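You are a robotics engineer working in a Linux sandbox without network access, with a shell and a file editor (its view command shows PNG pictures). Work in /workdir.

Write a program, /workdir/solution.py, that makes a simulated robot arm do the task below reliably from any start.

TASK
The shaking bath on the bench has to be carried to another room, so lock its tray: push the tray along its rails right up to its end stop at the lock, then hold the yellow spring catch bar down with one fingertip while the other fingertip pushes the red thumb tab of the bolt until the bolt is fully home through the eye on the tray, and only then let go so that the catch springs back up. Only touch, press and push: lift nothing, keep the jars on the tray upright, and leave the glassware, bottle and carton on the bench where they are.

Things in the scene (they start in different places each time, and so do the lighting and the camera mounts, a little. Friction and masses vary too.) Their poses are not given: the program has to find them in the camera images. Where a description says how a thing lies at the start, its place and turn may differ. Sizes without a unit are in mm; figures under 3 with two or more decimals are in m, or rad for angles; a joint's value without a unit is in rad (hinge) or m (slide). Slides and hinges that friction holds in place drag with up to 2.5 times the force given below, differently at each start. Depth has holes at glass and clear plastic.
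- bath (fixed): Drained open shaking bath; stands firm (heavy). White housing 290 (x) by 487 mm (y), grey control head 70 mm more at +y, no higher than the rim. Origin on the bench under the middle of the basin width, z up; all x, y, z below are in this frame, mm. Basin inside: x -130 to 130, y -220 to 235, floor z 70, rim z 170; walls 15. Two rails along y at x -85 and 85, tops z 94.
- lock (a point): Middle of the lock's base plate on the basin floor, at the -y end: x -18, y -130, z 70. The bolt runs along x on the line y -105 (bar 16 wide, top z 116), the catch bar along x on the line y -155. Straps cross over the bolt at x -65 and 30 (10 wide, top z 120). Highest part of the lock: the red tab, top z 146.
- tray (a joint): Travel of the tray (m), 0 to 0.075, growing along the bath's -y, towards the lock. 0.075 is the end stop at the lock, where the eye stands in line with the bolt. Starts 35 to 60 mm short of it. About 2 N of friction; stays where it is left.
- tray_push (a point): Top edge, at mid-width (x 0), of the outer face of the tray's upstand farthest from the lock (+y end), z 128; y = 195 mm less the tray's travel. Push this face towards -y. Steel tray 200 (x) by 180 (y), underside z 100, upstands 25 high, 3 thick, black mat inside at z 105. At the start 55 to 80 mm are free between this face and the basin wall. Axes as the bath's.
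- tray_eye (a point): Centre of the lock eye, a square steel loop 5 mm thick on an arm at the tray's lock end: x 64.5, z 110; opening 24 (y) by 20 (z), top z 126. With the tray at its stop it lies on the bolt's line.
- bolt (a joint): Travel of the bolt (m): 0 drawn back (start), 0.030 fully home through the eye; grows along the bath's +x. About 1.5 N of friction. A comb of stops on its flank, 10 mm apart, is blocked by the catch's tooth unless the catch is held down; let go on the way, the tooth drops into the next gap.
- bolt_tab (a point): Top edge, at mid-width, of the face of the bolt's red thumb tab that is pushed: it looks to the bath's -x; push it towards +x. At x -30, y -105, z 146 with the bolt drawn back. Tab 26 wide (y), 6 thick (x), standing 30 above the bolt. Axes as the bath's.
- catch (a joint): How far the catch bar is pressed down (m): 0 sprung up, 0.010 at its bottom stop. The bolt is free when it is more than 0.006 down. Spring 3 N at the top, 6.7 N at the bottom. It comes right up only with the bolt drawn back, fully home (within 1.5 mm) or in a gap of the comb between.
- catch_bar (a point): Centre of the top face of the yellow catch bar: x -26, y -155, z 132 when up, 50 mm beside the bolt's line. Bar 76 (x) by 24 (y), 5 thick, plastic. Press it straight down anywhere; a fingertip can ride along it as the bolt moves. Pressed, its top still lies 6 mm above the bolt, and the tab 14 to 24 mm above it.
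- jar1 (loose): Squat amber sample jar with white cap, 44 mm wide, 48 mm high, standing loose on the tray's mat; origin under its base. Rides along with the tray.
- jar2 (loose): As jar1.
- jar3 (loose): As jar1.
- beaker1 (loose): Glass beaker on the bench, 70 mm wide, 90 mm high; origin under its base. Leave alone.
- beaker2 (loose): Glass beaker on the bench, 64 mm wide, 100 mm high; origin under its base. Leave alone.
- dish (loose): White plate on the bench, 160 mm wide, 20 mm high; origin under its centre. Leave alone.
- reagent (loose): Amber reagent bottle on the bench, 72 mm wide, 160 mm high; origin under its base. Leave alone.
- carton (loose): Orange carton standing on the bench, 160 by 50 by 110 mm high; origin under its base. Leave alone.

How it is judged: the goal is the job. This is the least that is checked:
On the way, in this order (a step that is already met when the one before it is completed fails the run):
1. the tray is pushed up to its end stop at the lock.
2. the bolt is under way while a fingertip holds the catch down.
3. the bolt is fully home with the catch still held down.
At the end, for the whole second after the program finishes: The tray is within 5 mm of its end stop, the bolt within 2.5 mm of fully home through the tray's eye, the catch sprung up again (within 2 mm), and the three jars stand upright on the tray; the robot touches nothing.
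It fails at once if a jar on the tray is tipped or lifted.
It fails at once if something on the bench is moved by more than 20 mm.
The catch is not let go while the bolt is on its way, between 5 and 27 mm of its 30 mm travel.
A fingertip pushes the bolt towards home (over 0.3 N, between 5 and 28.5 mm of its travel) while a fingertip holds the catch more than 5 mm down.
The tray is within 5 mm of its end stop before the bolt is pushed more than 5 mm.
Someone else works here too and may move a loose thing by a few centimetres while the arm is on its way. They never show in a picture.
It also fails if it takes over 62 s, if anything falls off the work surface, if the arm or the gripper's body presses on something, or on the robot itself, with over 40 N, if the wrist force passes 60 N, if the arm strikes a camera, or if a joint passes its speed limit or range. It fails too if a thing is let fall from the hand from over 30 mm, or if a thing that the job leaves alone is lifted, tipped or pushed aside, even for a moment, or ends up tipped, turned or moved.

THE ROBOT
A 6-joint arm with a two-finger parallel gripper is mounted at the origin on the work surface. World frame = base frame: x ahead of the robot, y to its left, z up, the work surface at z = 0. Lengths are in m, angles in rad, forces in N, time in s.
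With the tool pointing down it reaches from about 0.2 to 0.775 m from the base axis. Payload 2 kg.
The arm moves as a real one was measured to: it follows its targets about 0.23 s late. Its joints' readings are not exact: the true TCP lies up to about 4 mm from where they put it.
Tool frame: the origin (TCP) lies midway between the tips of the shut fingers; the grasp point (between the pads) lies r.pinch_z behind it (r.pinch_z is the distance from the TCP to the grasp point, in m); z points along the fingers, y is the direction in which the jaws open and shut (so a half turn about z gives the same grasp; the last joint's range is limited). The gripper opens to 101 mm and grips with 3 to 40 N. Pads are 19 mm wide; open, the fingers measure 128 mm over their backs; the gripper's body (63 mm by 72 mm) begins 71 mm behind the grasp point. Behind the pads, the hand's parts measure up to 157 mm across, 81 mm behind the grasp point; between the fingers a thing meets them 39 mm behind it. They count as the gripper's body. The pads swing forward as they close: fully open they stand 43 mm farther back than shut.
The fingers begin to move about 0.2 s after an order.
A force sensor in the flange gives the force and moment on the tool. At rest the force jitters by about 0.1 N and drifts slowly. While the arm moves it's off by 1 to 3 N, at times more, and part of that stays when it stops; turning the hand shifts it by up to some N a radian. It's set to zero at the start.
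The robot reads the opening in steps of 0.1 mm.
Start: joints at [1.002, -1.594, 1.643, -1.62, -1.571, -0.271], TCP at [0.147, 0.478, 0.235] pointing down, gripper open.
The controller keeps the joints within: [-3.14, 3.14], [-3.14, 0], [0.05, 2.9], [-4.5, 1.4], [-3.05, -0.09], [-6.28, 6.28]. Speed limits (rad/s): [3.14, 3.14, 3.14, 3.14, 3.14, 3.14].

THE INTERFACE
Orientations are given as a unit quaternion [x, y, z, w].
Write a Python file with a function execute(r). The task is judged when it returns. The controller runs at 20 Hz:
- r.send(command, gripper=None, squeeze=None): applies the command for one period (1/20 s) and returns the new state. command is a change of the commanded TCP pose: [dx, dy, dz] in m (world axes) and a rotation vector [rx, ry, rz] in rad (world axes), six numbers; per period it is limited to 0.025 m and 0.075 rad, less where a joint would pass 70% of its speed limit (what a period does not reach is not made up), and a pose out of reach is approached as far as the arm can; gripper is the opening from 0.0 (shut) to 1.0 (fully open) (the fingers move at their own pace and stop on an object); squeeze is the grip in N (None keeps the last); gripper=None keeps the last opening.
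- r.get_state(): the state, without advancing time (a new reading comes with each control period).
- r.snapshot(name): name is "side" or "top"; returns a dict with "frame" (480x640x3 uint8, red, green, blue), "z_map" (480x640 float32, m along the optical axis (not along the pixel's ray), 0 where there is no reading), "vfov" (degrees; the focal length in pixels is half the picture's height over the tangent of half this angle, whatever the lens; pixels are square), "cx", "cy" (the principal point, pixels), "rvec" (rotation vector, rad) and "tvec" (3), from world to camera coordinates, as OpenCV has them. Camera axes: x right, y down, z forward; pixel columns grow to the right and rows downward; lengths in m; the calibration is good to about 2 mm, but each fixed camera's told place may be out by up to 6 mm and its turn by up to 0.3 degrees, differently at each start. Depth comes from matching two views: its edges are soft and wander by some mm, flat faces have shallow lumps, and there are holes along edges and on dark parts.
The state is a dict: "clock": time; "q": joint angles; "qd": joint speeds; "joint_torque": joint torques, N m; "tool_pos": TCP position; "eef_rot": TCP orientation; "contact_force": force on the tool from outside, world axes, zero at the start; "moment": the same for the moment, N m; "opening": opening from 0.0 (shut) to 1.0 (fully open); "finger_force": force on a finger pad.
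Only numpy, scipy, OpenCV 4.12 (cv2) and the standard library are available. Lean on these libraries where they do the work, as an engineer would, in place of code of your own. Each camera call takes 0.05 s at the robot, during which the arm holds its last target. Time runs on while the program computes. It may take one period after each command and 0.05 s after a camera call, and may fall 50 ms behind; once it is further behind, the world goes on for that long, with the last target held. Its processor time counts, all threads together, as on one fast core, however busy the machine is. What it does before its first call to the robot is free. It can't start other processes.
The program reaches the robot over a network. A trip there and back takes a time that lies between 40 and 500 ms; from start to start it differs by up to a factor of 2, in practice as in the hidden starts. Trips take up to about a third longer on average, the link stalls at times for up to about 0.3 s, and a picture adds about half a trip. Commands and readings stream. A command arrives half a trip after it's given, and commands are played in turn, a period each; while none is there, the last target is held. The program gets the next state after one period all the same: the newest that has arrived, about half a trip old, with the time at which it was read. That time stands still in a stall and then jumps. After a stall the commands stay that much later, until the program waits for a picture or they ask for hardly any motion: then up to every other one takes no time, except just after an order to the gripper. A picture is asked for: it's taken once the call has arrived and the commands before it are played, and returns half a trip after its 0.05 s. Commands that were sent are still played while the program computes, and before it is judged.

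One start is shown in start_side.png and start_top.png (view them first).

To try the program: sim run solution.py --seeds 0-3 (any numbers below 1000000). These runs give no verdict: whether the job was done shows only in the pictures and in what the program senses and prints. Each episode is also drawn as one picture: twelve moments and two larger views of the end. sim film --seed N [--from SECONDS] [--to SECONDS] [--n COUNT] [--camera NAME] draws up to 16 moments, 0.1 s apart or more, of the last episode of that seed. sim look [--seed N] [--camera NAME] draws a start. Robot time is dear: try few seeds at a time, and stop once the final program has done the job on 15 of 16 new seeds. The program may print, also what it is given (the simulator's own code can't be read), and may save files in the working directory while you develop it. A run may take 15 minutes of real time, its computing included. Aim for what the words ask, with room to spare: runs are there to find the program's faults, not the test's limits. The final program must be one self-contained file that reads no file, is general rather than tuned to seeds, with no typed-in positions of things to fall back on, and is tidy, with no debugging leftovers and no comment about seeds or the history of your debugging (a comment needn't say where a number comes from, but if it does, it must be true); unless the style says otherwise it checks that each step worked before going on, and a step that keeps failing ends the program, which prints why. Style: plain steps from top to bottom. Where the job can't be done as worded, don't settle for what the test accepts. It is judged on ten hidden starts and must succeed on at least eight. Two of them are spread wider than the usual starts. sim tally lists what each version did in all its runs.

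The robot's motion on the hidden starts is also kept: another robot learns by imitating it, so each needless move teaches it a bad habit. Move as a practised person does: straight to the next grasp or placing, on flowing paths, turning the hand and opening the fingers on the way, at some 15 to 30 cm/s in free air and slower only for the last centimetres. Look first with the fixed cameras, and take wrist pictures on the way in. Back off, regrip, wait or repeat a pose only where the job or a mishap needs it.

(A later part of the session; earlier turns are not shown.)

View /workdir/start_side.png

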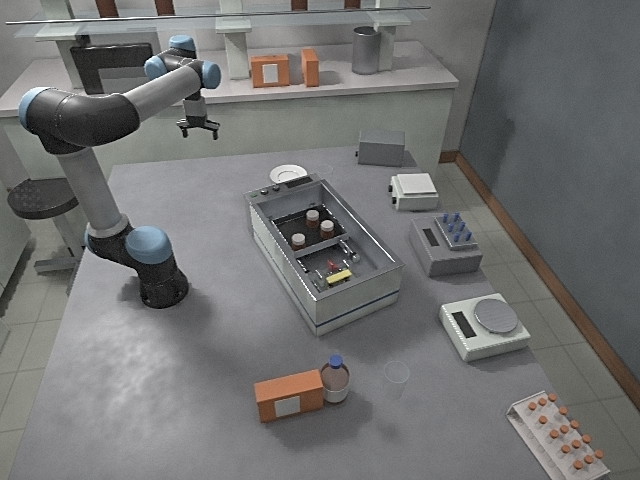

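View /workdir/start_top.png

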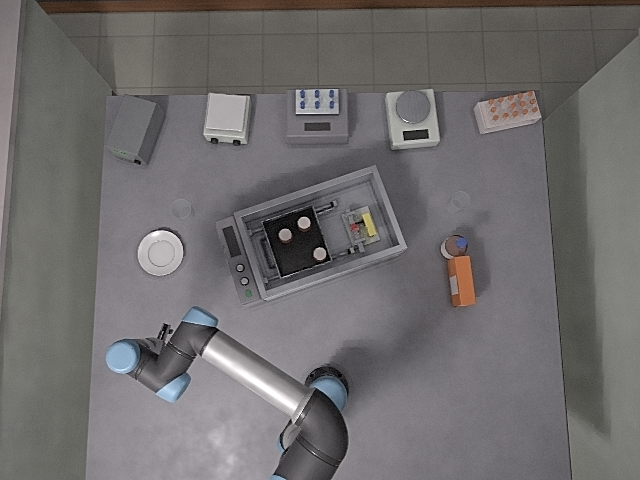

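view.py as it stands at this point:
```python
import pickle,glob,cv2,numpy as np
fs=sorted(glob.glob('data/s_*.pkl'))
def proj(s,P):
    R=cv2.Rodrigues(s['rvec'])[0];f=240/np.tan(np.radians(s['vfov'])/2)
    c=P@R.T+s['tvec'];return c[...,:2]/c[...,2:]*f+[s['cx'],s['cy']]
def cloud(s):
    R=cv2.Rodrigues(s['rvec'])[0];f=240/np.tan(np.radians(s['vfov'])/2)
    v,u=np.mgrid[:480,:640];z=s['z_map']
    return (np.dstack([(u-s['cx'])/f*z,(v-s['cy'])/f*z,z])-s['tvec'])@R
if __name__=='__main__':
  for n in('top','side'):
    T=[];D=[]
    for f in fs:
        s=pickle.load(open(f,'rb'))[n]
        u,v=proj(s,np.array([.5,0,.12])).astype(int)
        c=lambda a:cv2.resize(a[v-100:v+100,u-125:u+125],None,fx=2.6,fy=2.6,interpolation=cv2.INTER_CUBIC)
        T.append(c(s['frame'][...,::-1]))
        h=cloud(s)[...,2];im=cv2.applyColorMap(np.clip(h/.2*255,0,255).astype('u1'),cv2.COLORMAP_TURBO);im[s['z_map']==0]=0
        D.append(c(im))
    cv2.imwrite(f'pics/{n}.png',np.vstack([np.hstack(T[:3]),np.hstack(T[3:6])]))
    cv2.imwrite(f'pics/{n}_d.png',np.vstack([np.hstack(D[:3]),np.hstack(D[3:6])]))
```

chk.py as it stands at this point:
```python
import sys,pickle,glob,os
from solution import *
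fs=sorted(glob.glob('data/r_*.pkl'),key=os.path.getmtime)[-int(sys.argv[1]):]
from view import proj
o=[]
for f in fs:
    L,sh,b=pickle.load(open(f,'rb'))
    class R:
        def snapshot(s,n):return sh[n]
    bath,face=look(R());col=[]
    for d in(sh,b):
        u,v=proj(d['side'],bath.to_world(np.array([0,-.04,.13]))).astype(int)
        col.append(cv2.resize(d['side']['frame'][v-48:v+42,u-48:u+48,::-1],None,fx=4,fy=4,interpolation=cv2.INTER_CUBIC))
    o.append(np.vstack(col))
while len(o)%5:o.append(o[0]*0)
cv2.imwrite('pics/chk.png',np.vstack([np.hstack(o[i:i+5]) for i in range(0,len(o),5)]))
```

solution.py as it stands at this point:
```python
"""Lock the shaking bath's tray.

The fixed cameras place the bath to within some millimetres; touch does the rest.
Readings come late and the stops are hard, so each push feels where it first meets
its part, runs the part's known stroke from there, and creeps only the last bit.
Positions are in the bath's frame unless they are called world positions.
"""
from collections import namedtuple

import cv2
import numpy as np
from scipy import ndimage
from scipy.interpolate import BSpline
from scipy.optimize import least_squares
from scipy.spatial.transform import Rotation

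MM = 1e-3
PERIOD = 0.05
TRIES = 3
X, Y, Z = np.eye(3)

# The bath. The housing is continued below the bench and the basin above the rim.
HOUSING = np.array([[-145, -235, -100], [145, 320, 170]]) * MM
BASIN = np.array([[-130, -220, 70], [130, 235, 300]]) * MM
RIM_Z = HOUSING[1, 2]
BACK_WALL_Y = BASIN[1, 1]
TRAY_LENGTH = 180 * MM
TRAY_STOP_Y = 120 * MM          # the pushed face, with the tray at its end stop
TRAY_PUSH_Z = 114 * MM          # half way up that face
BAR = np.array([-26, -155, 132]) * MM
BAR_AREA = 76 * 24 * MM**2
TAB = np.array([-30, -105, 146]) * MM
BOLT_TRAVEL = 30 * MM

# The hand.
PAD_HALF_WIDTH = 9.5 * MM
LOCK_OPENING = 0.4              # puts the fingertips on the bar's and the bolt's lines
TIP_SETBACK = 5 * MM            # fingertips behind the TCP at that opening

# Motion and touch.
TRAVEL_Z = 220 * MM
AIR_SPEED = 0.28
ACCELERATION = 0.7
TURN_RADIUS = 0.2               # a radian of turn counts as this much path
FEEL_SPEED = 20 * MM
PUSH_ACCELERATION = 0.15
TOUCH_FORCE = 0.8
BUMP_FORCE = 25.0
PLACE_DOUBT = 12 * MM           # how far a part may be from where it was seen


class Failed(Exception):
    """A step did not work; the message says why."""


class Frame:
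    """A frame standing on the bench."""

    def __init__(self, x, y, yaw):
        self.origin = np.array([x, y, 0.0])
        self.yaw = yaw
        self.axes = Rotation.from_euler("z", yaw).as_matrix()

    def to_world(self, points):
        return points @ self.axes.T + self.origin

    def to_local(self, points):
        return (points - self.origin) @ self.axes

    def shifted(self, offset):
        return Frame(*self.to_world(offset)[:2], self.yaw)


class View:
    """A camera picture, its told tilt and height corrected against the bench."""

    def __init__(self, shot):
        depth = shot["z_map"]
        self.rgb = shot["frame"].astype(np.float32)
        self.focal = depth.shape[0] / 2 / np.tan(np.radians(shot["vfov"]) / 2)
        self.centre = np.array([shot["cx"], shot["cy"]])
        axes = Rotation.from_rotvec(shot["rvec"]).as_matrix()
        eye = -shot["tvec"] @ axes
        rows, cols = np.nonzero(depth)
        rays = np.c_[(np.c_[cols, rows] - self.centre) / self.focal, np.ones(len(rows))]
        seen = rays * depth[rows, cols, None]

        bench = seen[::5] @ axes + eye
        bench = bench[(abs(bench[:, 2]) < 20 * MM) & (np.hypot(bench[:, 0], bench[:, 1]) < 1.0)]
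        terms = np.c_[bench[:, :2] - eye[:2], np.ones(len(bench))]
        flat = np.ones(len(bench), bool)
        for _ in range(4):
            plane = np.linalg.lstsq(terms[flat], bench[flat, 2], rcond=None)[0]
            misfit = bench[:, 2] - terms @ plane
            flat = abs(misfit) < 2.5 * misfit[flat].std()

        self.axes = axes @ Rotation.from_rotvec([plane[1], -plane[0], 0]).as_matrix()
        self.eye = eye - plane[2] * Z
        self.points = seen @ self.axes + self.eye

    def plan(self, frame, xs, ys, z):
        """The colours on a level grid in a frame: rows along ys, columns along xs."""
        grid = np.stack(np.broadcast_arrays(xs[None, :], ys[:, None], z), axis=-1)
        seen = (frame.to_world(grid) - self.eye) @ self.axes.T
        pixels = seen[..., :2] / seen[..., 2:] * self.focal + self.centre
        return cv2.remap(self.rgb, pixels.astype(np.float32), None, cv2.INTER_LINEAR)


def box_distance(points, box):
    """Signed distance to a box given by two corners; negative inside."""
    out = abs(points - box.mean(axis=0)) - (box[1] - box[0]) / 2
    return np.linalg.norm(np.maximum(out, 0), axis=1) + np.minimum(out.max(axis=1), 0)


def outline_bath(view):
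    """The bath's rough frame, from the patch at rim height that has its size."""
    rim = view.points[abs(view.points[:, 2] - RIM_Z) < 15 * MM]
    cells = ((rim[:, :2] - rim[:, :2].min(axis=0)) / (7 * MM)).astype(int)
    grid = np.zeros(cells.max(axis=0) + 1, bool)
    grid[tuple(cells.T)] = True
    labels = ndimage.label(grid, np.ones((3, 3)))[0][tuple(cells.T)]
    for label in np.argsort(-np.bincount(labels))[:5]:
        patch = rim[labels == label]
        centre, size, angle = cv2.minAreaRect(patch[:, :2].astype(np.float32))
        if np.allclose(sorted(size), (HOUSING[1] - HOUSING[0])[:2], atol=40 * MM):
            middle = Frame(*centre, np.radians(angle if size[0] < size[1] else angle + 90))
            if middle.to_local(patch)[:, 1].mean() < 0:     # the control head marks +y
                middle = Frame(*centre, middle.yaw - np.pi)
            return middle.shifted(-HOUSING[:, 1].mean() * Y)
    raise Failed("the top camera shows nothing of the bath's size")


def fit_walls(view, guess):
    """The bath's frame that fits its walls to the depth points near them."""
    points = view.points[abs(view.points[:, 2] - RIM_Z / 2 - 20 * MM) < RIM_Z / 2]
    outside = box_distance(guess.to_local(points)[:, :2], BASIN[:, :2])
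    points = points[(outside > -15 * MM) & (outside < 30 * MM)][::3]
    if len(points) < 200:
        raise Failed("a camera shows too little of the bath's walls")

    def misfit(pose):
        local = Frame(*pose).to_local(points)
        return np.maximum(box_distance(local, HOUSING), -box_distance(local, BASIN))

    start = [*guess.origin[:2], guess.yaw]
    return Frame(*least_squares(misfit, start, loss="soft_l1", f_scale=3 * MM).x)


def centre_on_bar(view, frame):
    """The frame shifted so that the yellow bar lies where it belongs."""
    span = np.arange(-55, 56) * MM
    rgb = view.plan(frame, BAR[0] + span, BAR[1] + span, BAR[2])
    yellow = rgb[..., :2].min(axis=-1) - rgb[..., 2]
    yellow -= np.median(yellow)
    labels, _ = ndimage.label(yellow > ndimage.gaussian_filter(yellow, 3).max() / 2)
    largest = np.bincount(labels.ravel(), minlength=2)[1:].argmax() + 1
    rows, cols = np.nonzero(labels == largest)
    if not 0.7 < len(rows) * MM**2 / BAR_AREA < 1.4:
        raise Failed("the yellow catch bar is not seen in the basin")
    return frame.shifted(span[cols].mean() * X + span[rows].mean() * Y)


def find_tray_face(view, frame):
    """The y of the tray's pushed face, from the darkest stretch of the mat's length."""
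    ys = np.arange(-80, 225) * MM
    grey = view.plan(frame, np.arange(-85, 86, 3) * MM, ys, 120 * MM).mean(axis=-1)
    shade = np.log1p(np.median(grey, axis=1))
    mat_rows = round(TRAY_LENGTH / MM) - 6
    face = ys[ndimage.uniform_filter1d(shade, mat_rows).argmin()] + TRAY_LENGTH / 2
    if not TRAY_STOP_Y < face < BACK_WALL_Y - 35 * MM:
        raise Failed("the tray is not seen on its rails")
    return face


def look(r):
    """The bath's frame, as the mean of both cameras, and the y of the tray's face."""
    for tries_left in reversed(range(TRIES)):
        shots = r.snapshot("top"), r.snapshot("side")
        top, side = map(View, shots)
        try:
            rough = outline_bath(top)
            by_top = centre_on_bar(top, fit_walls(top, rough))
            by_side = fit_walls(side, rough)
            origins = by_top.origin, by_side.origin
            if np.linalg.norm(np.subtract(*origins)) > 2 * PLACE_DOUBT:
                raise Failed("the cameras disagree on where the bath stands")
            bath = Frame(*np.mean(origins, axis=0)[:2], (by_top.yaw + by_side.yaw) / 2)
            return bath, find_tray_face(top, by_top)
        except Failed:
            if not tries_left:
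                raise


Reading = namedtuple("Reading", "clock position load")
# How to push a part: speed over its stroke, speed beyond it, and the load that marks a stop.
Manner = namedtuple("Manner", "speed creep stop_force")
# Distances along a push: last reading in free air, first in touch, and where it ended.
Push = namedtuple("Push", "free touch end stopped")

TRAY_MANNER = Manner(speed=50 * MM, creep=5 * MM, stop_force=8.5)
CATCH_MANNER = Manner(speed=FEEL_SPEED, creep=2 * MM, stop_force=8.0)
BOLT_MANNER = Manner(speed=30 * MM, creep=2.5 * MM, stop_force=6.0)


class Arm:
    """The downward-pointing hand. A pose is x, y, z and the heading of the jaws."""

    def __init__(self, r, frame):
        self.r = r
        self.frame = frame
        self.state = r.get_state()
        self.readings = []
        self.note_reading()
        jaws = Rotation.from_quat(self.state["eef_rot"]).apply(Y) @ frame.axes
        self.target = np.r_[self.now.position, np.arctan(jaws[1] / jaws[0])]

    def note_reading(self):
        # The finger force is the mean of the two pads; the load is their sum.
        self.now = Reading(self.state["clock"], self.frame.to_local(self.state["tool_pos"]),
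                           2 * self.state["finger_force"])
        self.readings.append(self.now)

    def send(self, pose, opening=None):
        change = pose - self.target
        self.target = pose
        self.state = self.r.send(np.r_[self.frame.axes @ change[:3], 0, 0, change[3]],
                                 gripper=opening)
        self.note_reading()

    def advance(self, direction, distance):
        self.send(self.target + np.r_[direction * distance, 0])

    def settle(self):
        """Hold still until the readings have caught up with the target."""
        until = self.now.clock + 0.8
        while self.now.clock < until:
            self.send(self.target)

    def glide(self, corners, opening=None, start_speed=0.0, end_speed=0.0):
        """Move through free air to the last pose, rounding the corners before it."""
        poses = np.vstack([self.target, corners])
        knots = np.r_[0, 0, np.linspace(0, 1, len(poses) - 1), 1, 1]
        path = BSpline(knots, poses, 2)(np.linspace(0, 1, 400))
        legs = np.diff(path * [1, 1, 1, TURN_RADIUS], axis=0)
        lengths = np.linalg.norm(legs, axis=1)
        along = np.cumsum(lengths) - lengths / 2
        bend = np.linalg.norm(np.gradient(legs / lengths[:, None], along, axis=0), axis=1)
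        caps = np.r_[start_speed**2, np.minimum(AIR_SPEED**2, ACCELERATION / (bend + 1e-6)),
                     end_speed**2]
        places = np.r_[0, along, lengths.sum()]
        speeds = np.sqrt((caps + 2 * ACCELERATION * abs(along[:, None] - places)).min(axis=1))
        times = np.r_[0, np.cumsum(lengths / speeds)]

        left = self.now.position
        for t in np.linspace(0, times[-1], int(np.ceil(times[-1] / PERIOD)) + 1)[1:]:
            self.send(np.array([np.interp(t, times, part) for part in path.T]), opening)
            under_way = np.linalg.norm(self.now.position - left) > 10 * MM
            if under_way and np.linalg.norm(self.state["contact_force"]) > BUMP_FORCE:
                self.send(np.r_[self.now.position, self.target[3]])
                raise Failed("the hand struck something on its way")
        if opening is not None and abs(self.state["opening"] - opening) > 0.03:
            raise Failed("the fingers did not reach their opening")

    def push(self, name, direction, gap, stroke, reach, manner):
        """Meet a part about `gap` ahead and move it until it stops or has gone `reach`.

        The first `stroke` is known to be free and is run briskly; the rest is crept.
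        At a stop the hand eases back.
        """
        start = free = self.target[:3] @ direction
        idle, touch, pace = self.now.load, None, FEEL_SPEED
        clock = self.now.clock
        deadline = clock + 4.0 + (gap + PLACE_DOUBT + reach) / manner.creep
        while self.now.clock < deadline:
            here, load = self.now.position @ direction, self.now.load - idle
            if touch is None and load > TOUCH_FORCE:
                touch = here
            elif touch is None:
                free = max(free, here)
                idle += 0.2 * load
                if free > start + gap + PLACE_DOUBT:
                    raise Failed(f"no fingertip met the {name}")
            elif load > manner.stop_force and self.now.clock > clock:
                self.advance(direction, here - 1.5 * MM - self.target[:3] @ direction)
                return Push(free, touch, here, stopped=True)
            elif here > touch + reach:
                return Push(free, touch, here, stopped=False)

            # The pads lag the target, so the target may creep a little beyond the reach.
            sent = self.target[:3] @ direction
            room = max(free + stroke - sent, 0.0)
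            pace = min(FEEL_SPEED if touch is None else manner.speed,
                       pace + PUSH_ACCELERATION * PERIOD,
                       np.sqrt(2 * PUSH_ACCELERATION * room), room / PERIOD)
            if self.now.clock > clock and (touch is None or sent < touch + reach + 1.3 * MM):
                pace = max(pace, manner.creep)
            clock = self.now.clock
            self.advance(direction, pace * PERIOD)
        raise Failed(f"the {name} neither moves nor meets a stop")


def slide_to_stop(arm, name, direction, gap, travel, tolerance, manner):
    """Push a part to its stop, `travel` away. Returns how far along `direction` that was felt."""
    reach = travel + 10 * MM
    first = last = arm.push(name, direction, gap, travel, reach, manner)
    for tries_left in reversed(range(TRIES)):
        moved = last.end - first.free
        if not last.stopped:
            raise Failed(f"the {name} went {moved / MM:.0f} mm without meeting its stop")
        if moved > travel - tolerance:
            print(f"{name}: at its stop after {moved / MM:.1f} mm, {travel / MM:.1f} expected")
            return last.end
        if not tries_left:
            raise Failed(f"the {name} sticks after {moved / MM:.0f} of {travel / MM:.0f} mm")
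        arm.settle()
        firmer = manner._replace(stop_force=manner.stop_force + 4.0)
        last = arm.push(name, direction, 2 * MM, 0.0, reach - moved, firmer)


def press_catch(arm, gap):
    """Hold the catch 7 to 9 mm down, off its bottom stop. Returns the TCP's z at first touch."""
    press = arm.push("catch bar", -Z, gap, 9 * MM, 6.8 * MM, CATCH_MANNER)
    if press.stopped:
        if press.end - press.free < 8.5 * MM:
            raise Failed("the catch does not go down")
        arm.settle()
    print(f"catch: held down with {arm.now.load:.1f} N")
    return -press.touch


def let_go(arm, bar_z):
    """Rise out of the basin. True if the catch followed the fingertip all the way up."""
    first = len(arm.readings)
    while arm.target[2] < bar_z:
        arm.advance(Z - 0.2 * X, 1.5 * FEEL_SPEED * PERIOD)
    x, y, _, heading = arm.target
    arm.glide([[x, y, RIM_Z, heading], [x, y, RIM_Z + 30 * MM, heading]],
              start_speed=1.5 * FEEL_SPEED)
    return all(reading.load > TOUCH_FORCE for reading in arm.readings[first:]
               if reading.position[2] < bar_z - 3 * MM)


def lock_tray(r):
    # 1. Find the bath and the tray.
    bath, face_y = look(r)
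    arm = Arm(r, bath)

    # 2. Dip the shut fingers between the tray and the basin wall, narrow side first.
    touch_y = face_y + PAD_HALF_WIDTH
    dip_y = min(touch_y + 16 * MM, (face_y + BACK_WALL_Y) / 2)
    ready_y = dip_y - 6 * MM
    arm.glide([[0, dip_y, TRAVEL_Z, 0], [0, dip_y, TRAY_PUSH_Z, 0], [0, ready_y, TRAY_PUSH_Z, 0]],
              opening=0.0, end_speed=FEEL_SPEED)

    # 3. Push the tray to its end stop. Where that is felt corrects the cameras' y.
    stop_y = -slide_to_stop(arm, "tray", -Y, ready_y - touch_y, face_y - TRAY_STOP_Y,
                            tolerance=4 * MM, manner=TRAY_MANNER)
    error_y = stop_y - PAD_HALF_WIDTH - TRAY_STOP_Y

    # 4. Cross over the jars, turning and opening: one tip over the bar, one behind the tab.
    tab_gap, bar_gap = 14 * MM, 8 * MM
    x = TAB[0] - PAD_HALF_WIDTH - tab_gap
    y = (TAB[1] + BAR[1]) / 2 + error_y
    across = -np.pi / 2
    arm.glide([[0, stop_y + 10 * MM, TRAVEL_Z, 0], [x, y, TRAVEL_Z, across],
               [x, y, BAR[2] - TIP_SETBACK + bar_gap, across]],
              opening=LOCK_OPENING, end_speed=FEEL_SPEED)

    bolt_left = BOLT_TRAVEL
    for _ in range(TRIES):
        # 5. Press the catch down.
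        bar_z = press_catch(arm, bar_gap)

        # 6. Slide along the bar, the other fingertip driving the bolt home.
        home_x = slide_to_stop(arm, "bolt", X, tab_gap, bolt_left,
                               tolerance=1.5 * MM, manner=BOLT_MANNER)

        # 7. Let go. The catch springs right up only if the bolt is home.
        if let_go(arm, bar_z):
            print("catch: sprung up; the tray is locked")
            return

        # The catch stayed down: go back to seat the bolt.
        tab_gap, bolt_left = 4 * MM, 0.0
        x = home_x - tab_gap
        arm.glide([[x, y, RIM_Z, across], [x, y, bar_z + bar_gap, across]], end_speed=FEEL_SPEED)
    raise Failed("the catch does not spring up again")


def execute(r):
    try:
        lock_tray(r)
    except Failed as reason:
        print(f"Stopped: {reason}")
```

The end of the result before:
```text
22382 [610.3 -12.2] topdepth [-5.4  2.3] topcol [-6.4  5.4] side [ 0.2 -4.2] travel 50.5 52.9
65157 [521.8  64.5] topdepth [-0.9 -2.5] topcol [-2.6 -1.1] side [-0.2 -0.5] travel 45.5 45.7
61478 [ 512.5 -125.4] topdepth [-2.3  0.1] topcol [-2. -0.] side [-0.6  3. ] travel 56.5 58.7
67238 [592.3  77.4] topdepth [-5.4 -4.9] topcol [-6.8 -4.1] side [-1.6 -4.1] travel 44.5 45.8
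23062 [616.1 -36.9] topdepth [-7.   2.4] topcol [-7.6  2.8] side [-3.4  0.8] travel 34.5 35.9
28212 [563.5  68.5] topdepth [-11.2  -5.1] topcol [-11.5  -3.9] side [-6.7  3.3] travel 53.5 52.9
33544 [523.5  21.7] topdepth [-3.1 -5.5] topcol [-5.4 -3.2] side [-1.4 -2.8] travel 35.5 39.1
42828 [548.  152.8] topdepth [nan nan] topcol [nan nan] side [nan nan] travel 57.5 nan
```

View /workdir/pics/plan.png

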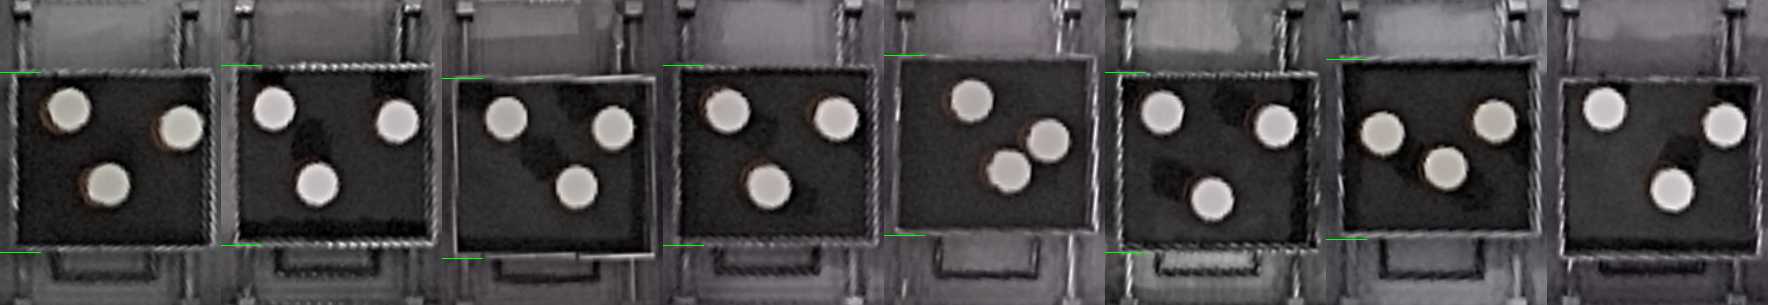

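```bash
cd /workdir; cat > t4.py <<'E'
import sys,pickle,glob,os
import solution as S
from solution import *
from view import cloud
np.set_printoptions(precision=1,suppress=True,linewidth=170)
T={22382:(128.9,-6.4),65157:(130.3,-8.1),61478:(128,-8.2),67238:(133.6,-5.3),23062:(127.7,-4),28212:(129.8,-.4),33544:(132.5,-6.1),76945:(131.2,-11.6)}
res={}
for k,(sy,hx) in T.items():
    sh=pickle.load(open(f'data/r_{k}.pkl','rb'))[1] if k!=76945 else pickle.load(open('data/exp.pkl','rb'))[1]
    top,side=View(sh['top']),View(sh['side']);ro=outline_bath(top);tc=centre_on_bar(top,fit_walls(top,ro));sd=fit_walls(side,ro)
    bath=Frame(*((tc.origin+sd.origin)/2)[:2],(tc.yaw+sd.yaw)/2)
    e=lambda F:np.array([bath.to_local(F.to_world(TAB))[0]*1e3+30-(hx+9.5),bath.to_local(F.to_world(.12*Y))[1]*1e3-(sy-9.5)])
    for n,v0 in(('top',top),('side',side)):
      s=sh[n];P=cloud(s);R=cv2.Rodrigues(s['rvec'])[0];C=-R.T@s['tvec'];ok=s['z_map']>0
      for er in(-1,0,7,13):
        m=ok&(abs(P[...,2])<.025)&(np.hypot(P[...,0],P[...,1])<1.)
        if er>0: m&=~ndimage.maximum_filter(ok&(abs(P[...,2])>.025),er)
        Q=P[m];A=np.c_[Q[:,:2]-C[:2],np.ones(len(Q))];kk=np.ones(len(Q),bool)
        for _ in range(4):
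            c=np.linalg.lstsq(A[kk],Q[kk,2],rcond=None)[0];r=Q[:,2]-A@c;kk=abs(r)<2.5*r[kk].std()
        if er<0:c*=0
        v0.points=(P[ok]-C)@Rotation.from_rotvec([-c[1],c[0],0]).as_matrix().T+C-c[2]*Z
        res.setdefault((n,er),[]).append(e(fit_walls(v0,ro)))
for k,v in res.items():
    v=np.array(v);print(k,v[:,0],v.mean(0),v.std(0))
E
python3 t4.py
```

```text
('top', -1) [-3.4  4.3 -2.4 -7.6 -4.  -3.5 -2.9  1.3] [-2.3 -1.6] [3.4 5.3]
('top', 0) [ -5.5  -1.   -2.5  -5.5  -6.6 -10.8  -3.1   2.1] [-4.1 -2.1] [3.7 3.2]
('top', 7) [ -5.   -0.3  -2.   -5.5  -6.  -10.5  -2.5   2.2] [-3.7 -1.9] [3.7 3. ]
('top', 13) [ -5.1  -0.2  -1.8  -5.9  -5.8 -10.6  -2.4   2.1] [-3.7 -1.8] [3.7 3.1]
('side', -1) [-1.9  3.6  0.2 -4.3 -0.2 -6.4 -3.2 -1.8] [-1.8 -0.9] [2.8 2.7]
('side', 0) [ 0.1 -0.1 -0.6 -1.9 -3.5 -6.8 -1.3  3. ] [-1.4 -0.9] [2.7 2.8]
('side', 7) [ 0.3 -0.3 -0.5 -1.8 -3.3 -6.7 -1.2  3.2] [-1.3 -0.8] [2.7 2.8]
('side', 13) [ 0.3 -0.3 -0.4 -1.9 -3.3 -6.4 -1.1  3.2] [-1.2 -0.8] [2.6 2.7]
```

```bash
cd /workdir; python3 - <<'E'
s=open('solution.py').read()
def rep(a,b):
    global s
    assert s.count(a)==1,a
    s=s.replace(a,b)
a=s.index("def centre_on_bar");b=s.index("def find_tray_face")
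s=s[:a]+s[b:]
rep("BAR_AREA = 76 * 24 * MM**2\n","")
rep("PLACE_DOUBT = 12 * MM ","PLACE_DOUBT = 16 * MM ")
rep('''    mat_rows = round(TRAY_LENGTH / MM) - 6
    face = ys[ndimage.uniform_filter1d(shade, mat_rows).argmin()] + TRAY_LENGTH / 2
''','''    mat = np.ones(round(MAT_LENGTH / MM))
    first = ys[np.convolve(shade, mat, "valid").argmin()]
    face = first + (MAT_LENGTH + TRAY_LENGTH) / 2
''')
rep("TRAY_LENGTH = 180 * MM\n","TRAY_LENGTH = 180 * MM\nMAT_LENGTH = 174 * MM\n")
rep('''            by_top = centre_on_bar(top, fit_walls(top, rough))
            by_side = fit_walls(side, rough)
''','''            by_top, by_side = fit_walls(top, rough), fit_walls(side, rough)
''')
rep('''        shots = r.snapshot("top"), r.snapshot("side")
        top, side = map(View, shots)
''','''        top = View(r.snapshot("top"))
        side = View(r.snapshot("side"))
''')
rep('''
    def shifted(self, offset):
        return Frame(*self.to_world(offset)[:2], self.yaw)
''','')
rep("return middle.shifted(-HOUSING[:, 1].mean() * Y)","return Frame(*middle.to_world(-HOUSING[:, 1].mean() * Y)[:2], middle.yaw)")
rep("tab_gap, bar_gap = 14 * MM","tab_gap, bar_gap = 12 * MM")
rep("tolerance=4 * MM","tolerance=5 * MM")
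rep("# Distances along a push: last reading in free air, first in touch, and where it ended.","# Distances along a push (last reading in free air, first in touch, end); whether a stop was met.")
rep("Positions are in the bath's frame unless they are called world positions.","Camera points are in the world frame; the hand's poses are in the bath's.")
open('solution.py','w').write(s)
E
cat solution.py wrap.txt > dev.py; sim run dev.py --seeds 5,20-23 || sim run dev.py --seeds 20-24; python3 chk.py 5
```

View /workdir/pics/chk.png

```text
seed 5: ran (14.97 s)
  peaks (forces smoothed over 0.04 s; joint_speed as a share of its limit): {'wrist_N': 22.13, 'joint_speed': 0.24}
  printed:
        tray t 2.9-5.2 [-195.9 -194.9 -135.8] True
    tray: at its stop after 60.1 mm, 62.0 expected
        catch bar t 7.4-9.1 [-129.2 -126.5 -119.6] False
    catch: held down with 5.4 N
        bolt t 9.1-12.0 [-35.2 -34.1  -5. ] True
    bolt: at its stop after 30.2 mm, 30.0 expected
    catch: sprung up; the tray is locked
        key 42828 (array([0.548, 0.15 , 0.   ]), np.float64(-8.7))
seed 20: ran (15.03 s)
  peaks (forces smoothed over 0.04 s; joint_speed as a share of its limit): {'wrist_N': 17.78, 'joint_speed': 0.26}
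  printed:
        tray t 2.9-5.7 [-181.6 -180.8 -130.6] True
    tray: at its stop after 51.0 mm, 49.0 expected
        catch bar t 7.9-9.4 [-128.4 -127.6 -120.5] False
    catch: held down with 5.1 N
        bolt t 9.4-12.1 [-37.1 -36.   -6.7] True
    bolt: at its stop after 30.4 mm, 30.0 expected
    catch: sprung up; the tray is locked
        key 97557 (array([ 0.484, -0.118,  0.   ]), np.float64(1.1))
seed 21: ran (15.22 s)
  peaks (forces smoothed over 0.04 s; joint_speed as a share of its limit): {'wrist_N': 24.68, 'joint_speed': 0.23}
  printed:
        tray t 3.4-5.9 [-177.5 -176.3 -131.6] True
    tray: at its stop after 45.9 mm, 46.0 expected
        catch bar t 8.1-9.5 [-128.3 -127.2 -120.1] False
    catch: held down with 5.1 N
        bolt t 9.5-12.2 [-37.4 -36.8  -7.8] True
    bolt: at its stop after 29.6 mm, 30.0 expected
    catch: sprung up; the tray is locked
        key 24242 (array([ 0.605, -0.101,  0.   ]), np.float64(-16.5))
seed 22: ran (14.87 s)
  peaks (forces smoothed over 0.04 s; joint_speed as a share of its limit): {'wrist_N': 16.96, 'joint_speed': 0.27}
  printed:
        tray t 3.0-5.9 [-181.8 -181.  -132. ] True
    tray: at its stop after 49.8 mm, 47.0 expected
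        catch bar t 8.1-9.4 [-128.  -127.2 -120.3] False
    catch: held down with 5.1 N
        bolt t 9.4-12.0 [-34.5 -33.7  -5. ] True
    bolt: at its stop after 29.5 mm, 30.0 expected
    catch: sprung up; the tray is locked
        key 99274 (array([ 0.535, -0.117,  0.   ]), np.float64(6.3))
seed 23: ran (14.49 s)
  peaks (forces smoothed over 0.04 s; joint_speed as a share of its limit): {'wrist_N': 19.96, 'joint_speed': 0.22}
  printed:
        tray t 3.1-5.0 [-182.5 -181.3 -137.2] True
    tray: at its stop after 45.3 mm, 46.0 expected
        catch bar t 7.1-8.5 [-128.4 -127.5 -120.4] False
    catch: held down with 5.1 N
        bolt t 8.5-11.4 [-34.9 -34.   -5. ] True
    bolt: at its stop after 29.9 mm, 30.0 expected
    catch: sprung up; the tray is locked
        key 91634 (array([ 0.534, -0.076,  0.   ]), np.float64(-15.5))
seed 5 drawn, picture: /workdir/pics/film_20_5.png
seed 20 drawn, picture: /workdir/pics/film_20_20.png
seed 21 drawn, picture: /workdir/pics/film_20_21.png
seed 22 drawn, picture: /workdir/pics/film_20_22.png
seed 23 drawn, picture: /workdir/pics/film_20_23.png
5 run
```

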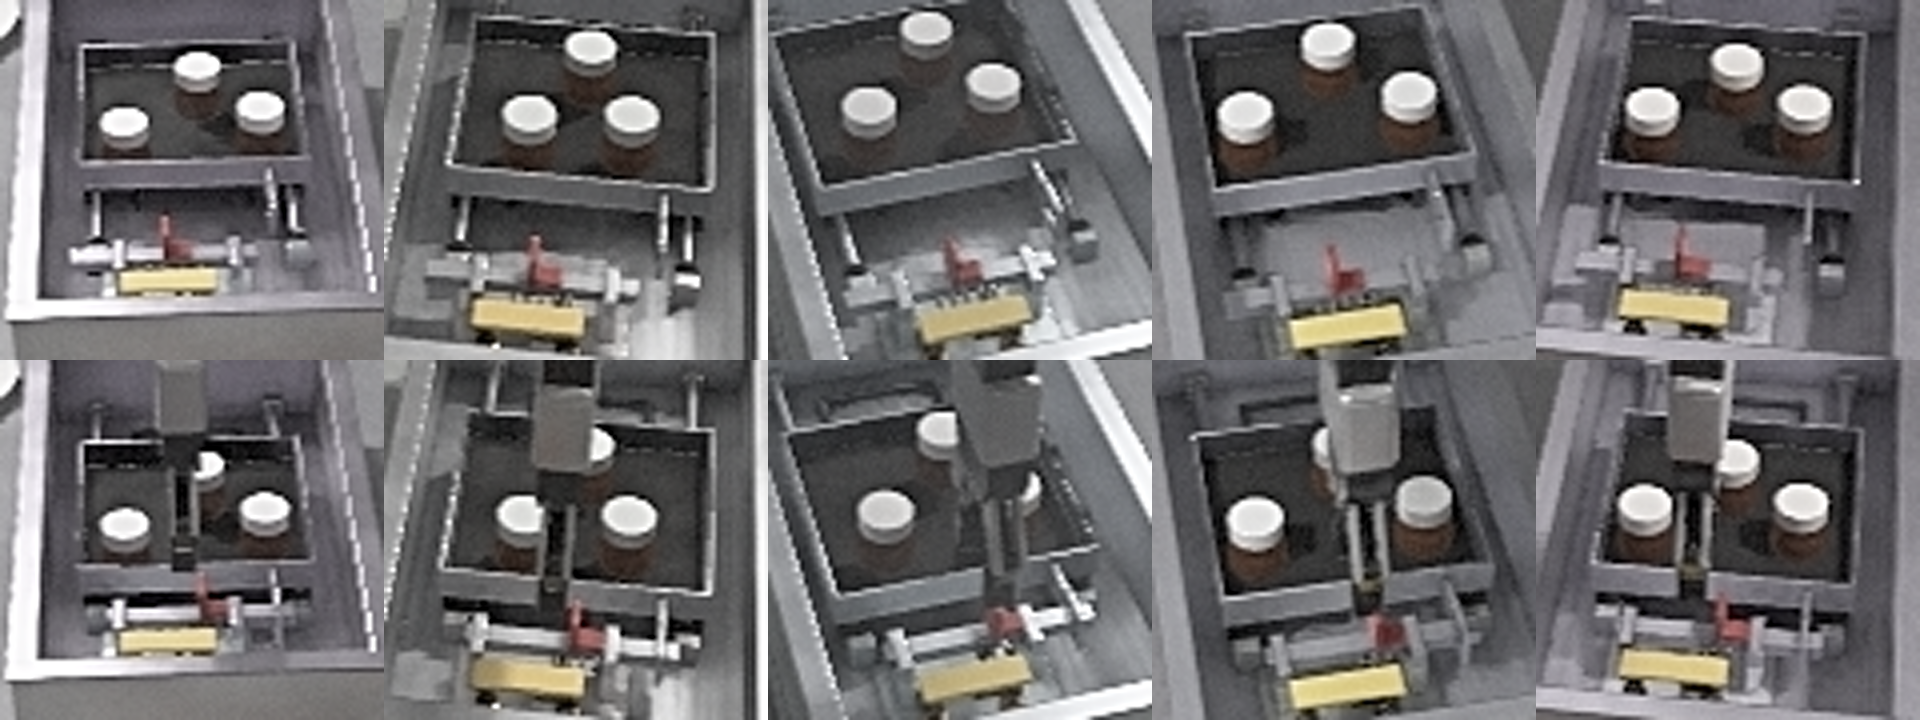

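```bash
cd /workdir; sed -i 's/min(touch_y + 16 \* MM/min(touch_y + 18 * MM/; s/ready_y = dip_y - 6 \* MM/ready_y = dip_y - 5 * MM/' solution.py; cat solution.py; sim run solution.py --seeds 100-103
```

```text
"""Lock the shaking bath's tray.

The fixed cameras place the bath to within some millimetres; touch does the rest.
Readings come late and the stops are hard, so each push feels where it first meets
its part, runs the part's known stroke from there, and creeps only the last bit.
Camera points are in the world frame; the hand's poses are in the bath's.
"""
from collections import namedtuple

import cv2
import numpy as np
from scipy import ndimage
from scipy.interpolate import BSpline
from scipy.optimize import least_squares
from scipy.spatial.transform import Rotation

MM = 1e-3
PERIOD = 0.05
TRIES = 3
X, Y, Z = np.eye(3)

# The bath. The housing is continued below the bench and the basin above the rim.
HOUSING = np.array([[-145, -235, -100], [145, 320, 170]]) * MM
BASIN = np.array([[-130, -220, 70], [130, 235, 300]]) * MM
RIM_Z = HOUSING[1, 2]
BACK_WALL_Y = BASIN[1, 1]
TRAY_LENGTH = 180 * MM
MAT_LENGTH = 174 * MM
TRAY_STOP_Y = 120 * MM          # the pushed face, with the tray at its end stop
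TRAY_PUSH_Z = 114 * MM          # half way up that face
BAR = np.array([-26, -155, 132]) * MM
TAB = np.array([-30, -105, 146]) * MM
BOLT_TRAVEL = 30 * MM

# The hand.
PAD_HALF_WIDTH = 9.5 * MM
LOCK_OPENING = 0.4              # puts the fingertips on the bar's and the bolt's lines
TIP_SETBACK = 5 * MM            # fingertips behind the TCP at that opening

# Motion and touch.
TRAVEL_Z = 220 * MM
AIR_SPEED = 0.28
ACCELERATION = 0.7
TURN_RADIUS = 0.2               # a radian of turn counts as this much path
FEEL_SPEED = 20 * MM
PUSH_ACCELERATION = 0.15
TOUCH_FORCE = 0.8
BUMP_FORCE = 25.0
PLACE_DOUBT = 16 * MM           # how far a part may be from where it was seen


class Failed(Exception):
    """A step did not work; the message says why."""


class Frame:
    """A frame standing on the bench."""

    def __init__(self, x, y, yaw):
        self.origin = np.array([x, y, 0.0])
        self.yaw = yaw
        self.axes = Rotation.from_euler("z", yaw).as_matrix()

    def to_world(self, points):
        return points @ self.axes.T + self.origin

    def to_local(self, points):
        return (points - self.origin) @ self.axes


class View:
    """A camera picture, its told tilt and height corrected against the bench."""

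    def __init__(self, shot):
        depth = shot["z_map"]
        self.rgb = shot["frame"].astype(np.float32)
        self.focal = depth.shape[0] / 2 / np.tan(np.radians(shot["vfov"]) / 2)
        self.centre = np.array([shot["cx"], shot["cy"]])
        axes = Rotation.from_rotvec(shot["rvec"]).as_matrix()
        eye = -shot["tvec"] @ axes
        rows, cols = np.nonzero(depth)
        rays = np.c_[(np.c_[cols, rows] - self.centre) / self.focal, np.ones(len(rows))]
        seen = rays * depth[rows, cols, None]

        bench = seen[::5] @ axes + eye
        bench = bench[(abs(bench[:, 2]) < 20 * MM) & (np.hypot(bench[:, 0], bench[:, 1]) < 1.0)]
        terms = np.c_[bench[:, :2] - eye[:2], np.ones(len(bench))]
        flat = np.ones(len(bench), bool)
        for _ in range(4):
            plane = np.linalg.lstsq(terms[flat], bench[flat, 2], rcond=None)[0]
            misfit = bench[:, 2] - terms @ plane
            flat = abs(misfit) < 2.5 * misfit[flat].std()

        self.axes = axes @ Rotation.from_rotvec([plane[1], -plane[0], 0]).as_matrix()
        self.eye = eye - plane[2] * Z
        self.points = seen @ self.axes + self.eye

    def plan(self, frame, xs, ys, z):
        """The colours on a level grid in a frame: rows along ys, columns along xs."""
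        grid = np.stack(np.broadcast_arrays(xs[None, :], ys[:, None], z), axis=-1)
        seen = (frame.to_world(grid) - self.eye) @ self.axes.T
        pixels = seen[..., :2] / seen[..., 2:] * self.focal + self.centre
        return cv2.remap(self.rgb, pixels.astype(np.float32), None, cv2.INTER_LINEAR)


def box_distance(points, box):
    """Signed distance to a box given by two corners; negative inside."""
    out = abs(points - box.mean(axis=0)) - (box[1] - box[0]) / 2
    return np.linalg.norm(np.maximum(out, 0), axis=1) + np.minimum(out.max(axis=1), 0)


def outline_bath(view):
    """The bath's rough frame, from the patch at rim height that has its size."""
    rim = view.points[abs(view.points[:, 2] - RIM_Z) < 15 * MM]
    cells = ((rim[:, :2] - rim[:, :2].min(axis=0)) / (7 * MM)).astype(int)
    grid = np.zeros(cells.max(axis=0) + 1, bool)
    grid[tuple(cells.T)] = True
    labels = ndimage.label(grid, np.ones((3, 3)))[0][tuple(cells.T)]
    for label in np.argsort(-np.bincount(labels))[:5]:
        patch = rim[labels == label]
        centre, size, angle = cv2.minAreaRect(patch[:, :2].astype(np.float32))
        if np.allclose(sorted(size), (HOUSING[1] - HOUSING[0])[:2], atol=40 * MM):
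            middle = Frame(*centre, np.radians(angle if size[0] < size[1] else angle + 90))
            if middle.to_local(patch)[:, 1].mean() < 0:     # the control head marks +y
                middle = Frame(*centre, middle.yaw - np.pi)
            return Frame(*middle.to_world(-HOUSING[:, 1].mean() * Y)[:2], middle.yaw)
    raise Failed("the top camera shows nothing of the bath's size")


def fit_walls(view, guess):
    """The bath's frame that fits its walls to the depth points near them."""
    points = view.points[abs(view.points[:, 2] - RIM_Z / 2 - 20 * MM) < RIM_Z / 2]
    outside = box_distance(guess.to_local(points)[:, :2], BASIN[:, :2])
    points = points[(outside > -15 * MM) & (outside < 30 * MM)][::3]
    if len(points) < 200:
        raise Failed("a camera shows too little of the bath's walls")

    def misfit(pose):
        local = Frame(*pose).to_local(points)
        return np.maximum(box_distance(local, HOUSING), -box_distance(local, BASIN))

    start = [*guess.origin[:2], guess.yaw]
    return Frame(*least_squares(misfit, start, loss="soft_l1", f_scale=3 * MM).x)


def find_tray_face(view, frame):
    """The y of the tray's pushed face, from the darkest stretch of the mat's length."""
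    ys = np.arange(-80, 225) * MM
    grey = view.plan(frame, np.arange(-85, 86, 3) * MM, ys, 120 * MM).mean(axis=-1)
    shade = np.log1p(np.median(grey, axis=1))
    mat = np.ones(round(MAT_LENGTH / MM))
    first = ys[np.convolve(shade, mat, "valid").argmin()]
    face = first + (MAT_LENGTH + TRAY_LENGTH) / 2
    if not TRAY_STOP_Y < face < BACK_WALL_Y - 35 * MM:
        raise Failed("the tray is not seen on its rails")
    return face


def look(r):
    """The bath's frame, as the mean of both cameras, and the y of the tray's face."""
    for tries_left in reversed(range(TRIES)):
        top = View(r.snapshot("top"))
        side = View(r.snapshot("side"))
        try:
            rough = outline_bath(top)
            by_top, by_side = fit_walls(top, rough), fit_walls(side, rough)
            origins = by_top.origin, by_side.origin
            if np.linalg.norm(np.subtract(*origins)) > 2 * PLACE_DOUBT:
                raise Failed("the cameras disagree on where the bath stands")
            bath = Frame(*np.mean(origins, axis=0)[:2], (by_top.yaw + by_side.yaw) / 2)
            return bath, find_tray_face(top, by_top)
        except Failed:
            if not tries_left:
                raise


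Reading = namedtuple("Reading", "clock position load")
# How to push a part: speed over its stroke, speed beyond it, and the load that marks a stop.
Manner = namedtuple("Manner", "speed creep stop_force")
# Distances along a push (last reading in free air, first in touch, end); whether a stop was met.
Push = namedtuple("Push", "free touch end stopped")

TRAY_MANNER = Manner(speed=50 * MM, creep=5 * MM, stop_force=8.5)
CATCH_MANNER = Manner(speed=FEEL_SPEED, creep=2 * MM, stop_force=8.0)
BOLT_MANNER = Manner(speed=30 * MM, creep=2.5 * MM, stop_force=6.0)


class Arm:
    """The downward-pointing hand. A pose is x, y, z and the heading of the jaws."""

    def __init__(self, r, frame):
        self.r = r
        self.frame = frame
        self.state = r.get_state()
        self.readings = []
        self.note_reading()
        jaws = Rotation.from_quat(self.state["eef_rot"]).apply(Y) @ frame.axes
        self.target = np.r_[self.now.position, np.arctan(jaws[1] / jaws[0])]

    def note_reading(self):
        # The finger force is the mean of the two pads; the load is their sum.
        self.now = Reading(self.state["clock"], self.frame.to_local(self.state["tool_pos"]),
                           2 * self.state["finger_force"])
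        self.readings.append(self.now)

    def send(self, pose, opening=None):
        change = pose - self.target
        self.target = pose
        self.state = self.r.send(np.r_[self.frame.axes @ change[:3], 0, 0, change[3]],
                                 gripper=opening)
        self.note_reading()

    def advance(self, direction, distance):
        self.send(self.target + np.r_[direction * distance, 0])

    def settle(self):
        """Hold still until the readings have caught up with the target."""
        until = self.now.clock + 0.8
        while self.now.clock < until:
            self.send(self.target)

    def glide(self, corners, opening=None, start_speed=0.0, end_speed=0.0):
        """Move through free air to the last pose, rounding the corners before it."""
        poses = np.vstack([self.target, corners])
        knots = np.r_[0, 0, np.linspace(0, 1, len(poses) - 1), 1, 1]
        path = BSpline(knots, poses, 2)(np.linspace(0, 1, 400))
        legs = np.diff(path * [1, 1, 1, TURN_RADIUS], axis=0)
        lengths = np.linalg.norm(legs, axis=1)
        along = np.cumsum(lengths) - lengths / 2
        bend = np.linalg.norm(np.gradient(legs / lengths[:, None], along, axis=0), axis=1)
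        caps = np.r_[start_speed**2, np.minimum(AIR_SPEED**2, ACCELERATION / (bend + 1e-6)),
                     end_speed**2]
        places = np.r_[0, along, lengths.sum()]
        speeds = np.sqrt((caps + 2 * ACCELERATION * abs(along[:, None] - places)).min(axis=1))
        times = np.r_[0, np.cumsum(lengths / speeds)]

        left = self.now.position
        for t in np.linspace(0, times[-1], int(np.ceil(times[-1] / PERIOD)) + 1)[1:]:
            self.send(np.array([np.interp(t, times, part) for part in path.T]), opening)
            under_way = np.linalg.norm(self.now.position - left) > 10 * MM
            if under_way and np.linalg.norm(self.state["contact_force"]) > BUMP_FORCE:
                self.send(np.r_[self.now.position, self.target[3]])
                raise Failed("the hand struck something on its way")
        if opening is not None and abs(self.state["opening"] - opening) > 0.03:
            raise Failed("the fingers did not reach their opening")

    def push(self, name, direction, gap, stroke, reach, manner):
        """Meet a part about `gap` ahead and move it until it stops or has gone `reach`.

        The first `stroke` is known to be free and is run briskly; the rest is crept.
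        At a stop the hand eases back.
        """
        start = free = self.target[:3] @ direction
        idle, touch, pace = self.now.load, None, FEEL_SPEED
        clock = self.now.clock
        deadline = clock + 4.0 + (gap + PLACE_DOUBT + reach) / manner.creep
        while self.now.clock < deadline:
            here, load = self.now.position @ direction, self.now.load - idle
            if touch is None and load > TOUCH_FORCE:
                touch = here
            elif touch is None:
                free = max(free, here)
                idle += 0.2 * load
                if free > start + gap + PLACE_DOUBT:
                    raise Failed(f"no fingertip met the {name}")
            elif load > manner.stop_force and self.now.clock > clock:
                self.advance(direction, here - 1.5 * MM - self.target[:3] @ direction)
                return Push(free, touch, here, stopped=True)
            elif here > touch + reach:
                return Push(free, touch, here, stopped=False)

            # The pads lag the target, so the target may creep a little beyond the reach.
            sent = self.target[:3] @ direction
            room = max(free + stroke - sent, 0.0)
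            pace = min(FEEL_SPEED if touch is None else manner.speed,
                       pace + PUSH_ACCELERATION * PERIOD,
                       np.sqrt(2 * PUSH_ACCELERATION * room), room / PERIOD)
            if self.now.clock > clock and (touch is None or sent < touch + reach + 1.3 * MM):
                pace = max(pace, manner.creep)
            clock = self.now.clock
            self.advance(direction, pace * PERIOD)
        raise Failed(f"the {name} neither moves nor meets a stop")


def slide_to_stop(arm, name, direction, gap, travel, tolerance, manner):
    """Push a part to its stop, `travel` away. Returns how far along `direction` that was felt."""
    reach = travel + 10 * MM
    first = last = arm.push(name, direction, gap, travel, reach, manner)
    for tries_left in reversed(range(TRIES)):
        moved = last.end - first.free
        if not last.stopped:
            raise Failed(f"the {name} went {moved / MM:.0f} mm without meeting its stop")
        if moved > travel - tolerance:
            print(f"{name}: at its stop after {moved / MM:.1f} mm, {travel / MM:.1f} expected")
            return last.end
        if not tries_left:
            raise Failed(f"the {name} sticks after {moved / MM:.0f} of {travel / MM:.0f} mm")
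        arm.settle()
        firmer = manner._replace(stop_force=manner.stop_force + 4.0)
        last = arm.push(name, direction, 2 * MM, 0.0, reach - moved, firmer)


def press_catch(arm, gap):
    """Hold the catch 7 to 9 mm down, off its bottom stop. Returns the TCP's z at first touch."""
    press = arm.push("catch bar", -Z, gap, 9 * MM, 6.8 * MM, CATCH_MANNER)
    if press.stopped:
        if press.end - press.free < 8.5 * MM:
            raise Failed("the catch does not go down")
        arm.settle()
    print(f"catch: held down with {arm.now.load:.1f} N")
    return -press.touch


def let_go(arm, bar_z):
    """Rise out of the basin. True if the catch followed the fingertip all the way up."""
    first = len(arm.readings)
    while arm.target[2] < bar_z:
        arm.advance(Z - 0.2 * X, 1.5 * FEEL_SPEED * PERIOD)
    x, y, _, heading = arm.target
    arm.glide([[x, y, RIM_Z, heading], [x, y, RIM_Z + 30 * MM, heading]],
              start_speed=1.5 * FEEL_SPEED)
    return all(reading.load > TOUCH_FORCE for reading in arm.readings[first:]
               if reading.position[2] < bar_z - 3 * MM)


def lock_tray(r):
    # 1. Find the bath and the tray.
    bath, face_y = look(r)
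    arm = Arm(r, bath)

    # 2. Dip the shut fingers between the tray and the basin wall, narrow side first.
    touch_y = face_y + PAD_HALF_WIDTH
    dip_y = min(touch_y + 18 * MM, (face_y + BACK_WALL_Y) / 2)
    ready_y = dip_y - 5 * MM
    arm.glide([[0, dip_y, TRAVEL_Z, 0], [0, dip_y, TRAY_PUSH_Z, 0], [0, ready_y, TRAY_PUSH_Z, 0]],
              opening=0.0, end_speed=FEEL_SPEED)

    # 3. Push the tray to its end stop. Where that is felt corrects the cameras' y.
    stop_y = -slide_to_stop(arm, "tray", -Y, ready_y - touch_y, face_y - TRAY_STOP_Y,
                            tolerance=5 * MM, manner=TRAY_MANNER)
    error_y = stop_y - PAD_HALF_WIDTH - TRAY_STOP_Y

    # 4. Cross over the jars, turning and opening: one tip over the bar, one behind the tab.
    tab_gap, bar_gap = 12 * MM, 8 * MM
    x = TAB[0] - PAD_HALF_WIDTH - tab_gap
    y = (TAB[1] + BAR[1]) / 2 + error_y
    across = -np.pi / 2
    arm.glide([[0, stop_y + 10 * MM, TRAVEL_Z, 0], [x, y, TRAVEL_Z, across],
               [x, y, BAR[2] - TIP_SETBACK + bar_gap, across]],
              opening=LOCK_OPENING, end_speed=FEEL_SPEED)

    bolt_left = BOLT_TRAVEL
    for _ in range(TRIES):
        # 5. Press the catch down.
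        bar_z = press_catch(arm, bar_gap)

        # 6. Slide along the bar, the other fingertip driving the bolt home.
        home_x = slide_to_stop(arm, "bolt", X, tab_gap, bolt_left,
                               tolerance=1.5 * MM, manner=BOLT_MANNER)

        # 7. Let go. The catch springs right up only if the bolt is home.
        if let_go(arm, bar_z):
            print("catch: sprung up; the tray is locked")
            return

        # The catch stayed down: go back to seat the bolt.
        tab_gap, bolt_left = 4 * MM, 0.0
        x = home_x - tab_gap
        arm.glide([[x, y, RIM_Z, across], [x, y, bar_z + bar_gap, across]], end_speed=FEEL_SPEED)
    raise Failed("the catch does not spring up again")


def execute(r):
    try:
        lock_tray(r)
    except Failed as reason:
        print(f"Stopped: {reason}")
seed 100: ran (13.57 s)
  peaks (forces smoothed over 0.04 s; joint_speed as a share of its limit): {'wrist_N': 19.59, 'joint_speed': 0.22}
  printed:
    tray: at its stop after 37.1 mm, 37.0 expected
    catch: held down with 5.1 N
    bolt: at its stop after 30.5 mm, 30.0 expected
    catch: sprung up; the tray is locked
seed 101: ran (15.05 s, 0.06 s of it while the program computed)
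  peaks (forces smoothed over 0.04 s; joint_speed as a share of its limit): {'wrist_N': 16.97, 'joint_speed': 0.24}
  printed:
    tray: at its stop after 54.2 mm, 53.0 expected
    catch: held down with 5.1 N
    bolt: at its stop after 29.9 mm, 30.0 expected
    catch: sprung up; the tray is locked
seed 102: ran (13.72 s)
  peaks (forces smoothed over 0.04 s; joint_speed as a share of its limit): {'wrist_N': 18.27, 'joint_speed': 0.21}
  printed:
    tray: at its stop after 44.4 mm, 44.0 expected
    catch: held down with 5.1 N
    bolt: at its stop after 30.2 mm, 30.0 expected
    catch: sprung up; the tray is locked
seed 103: ran (14.27 s, 0.06 s of it while the program computed)
  peaks (forces smoothed over 0.04 s; joint_speed as a share of its limit): {'wrist_N': 17.27, 'joint_speed': 0.28}
  printed:
    tray: at its stop after 39.6 mm, 39.0 expected
    catch: held down with 5.3 N
    bolt: at its stop after 30.5 mm, 30.0 expected
    catch: sprung up; the tray is locked
seed 100 drawn, picture: /workdir/pics/film_24_100.png
seed 101 drawn, picture: /workdir/pics/film_24_101.png
seed 102 drawn, picture: /workdir/pics/film_24_102.png
seed 103 drawn, picture: /workdir/pics/film_24_103.png
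4 run
```

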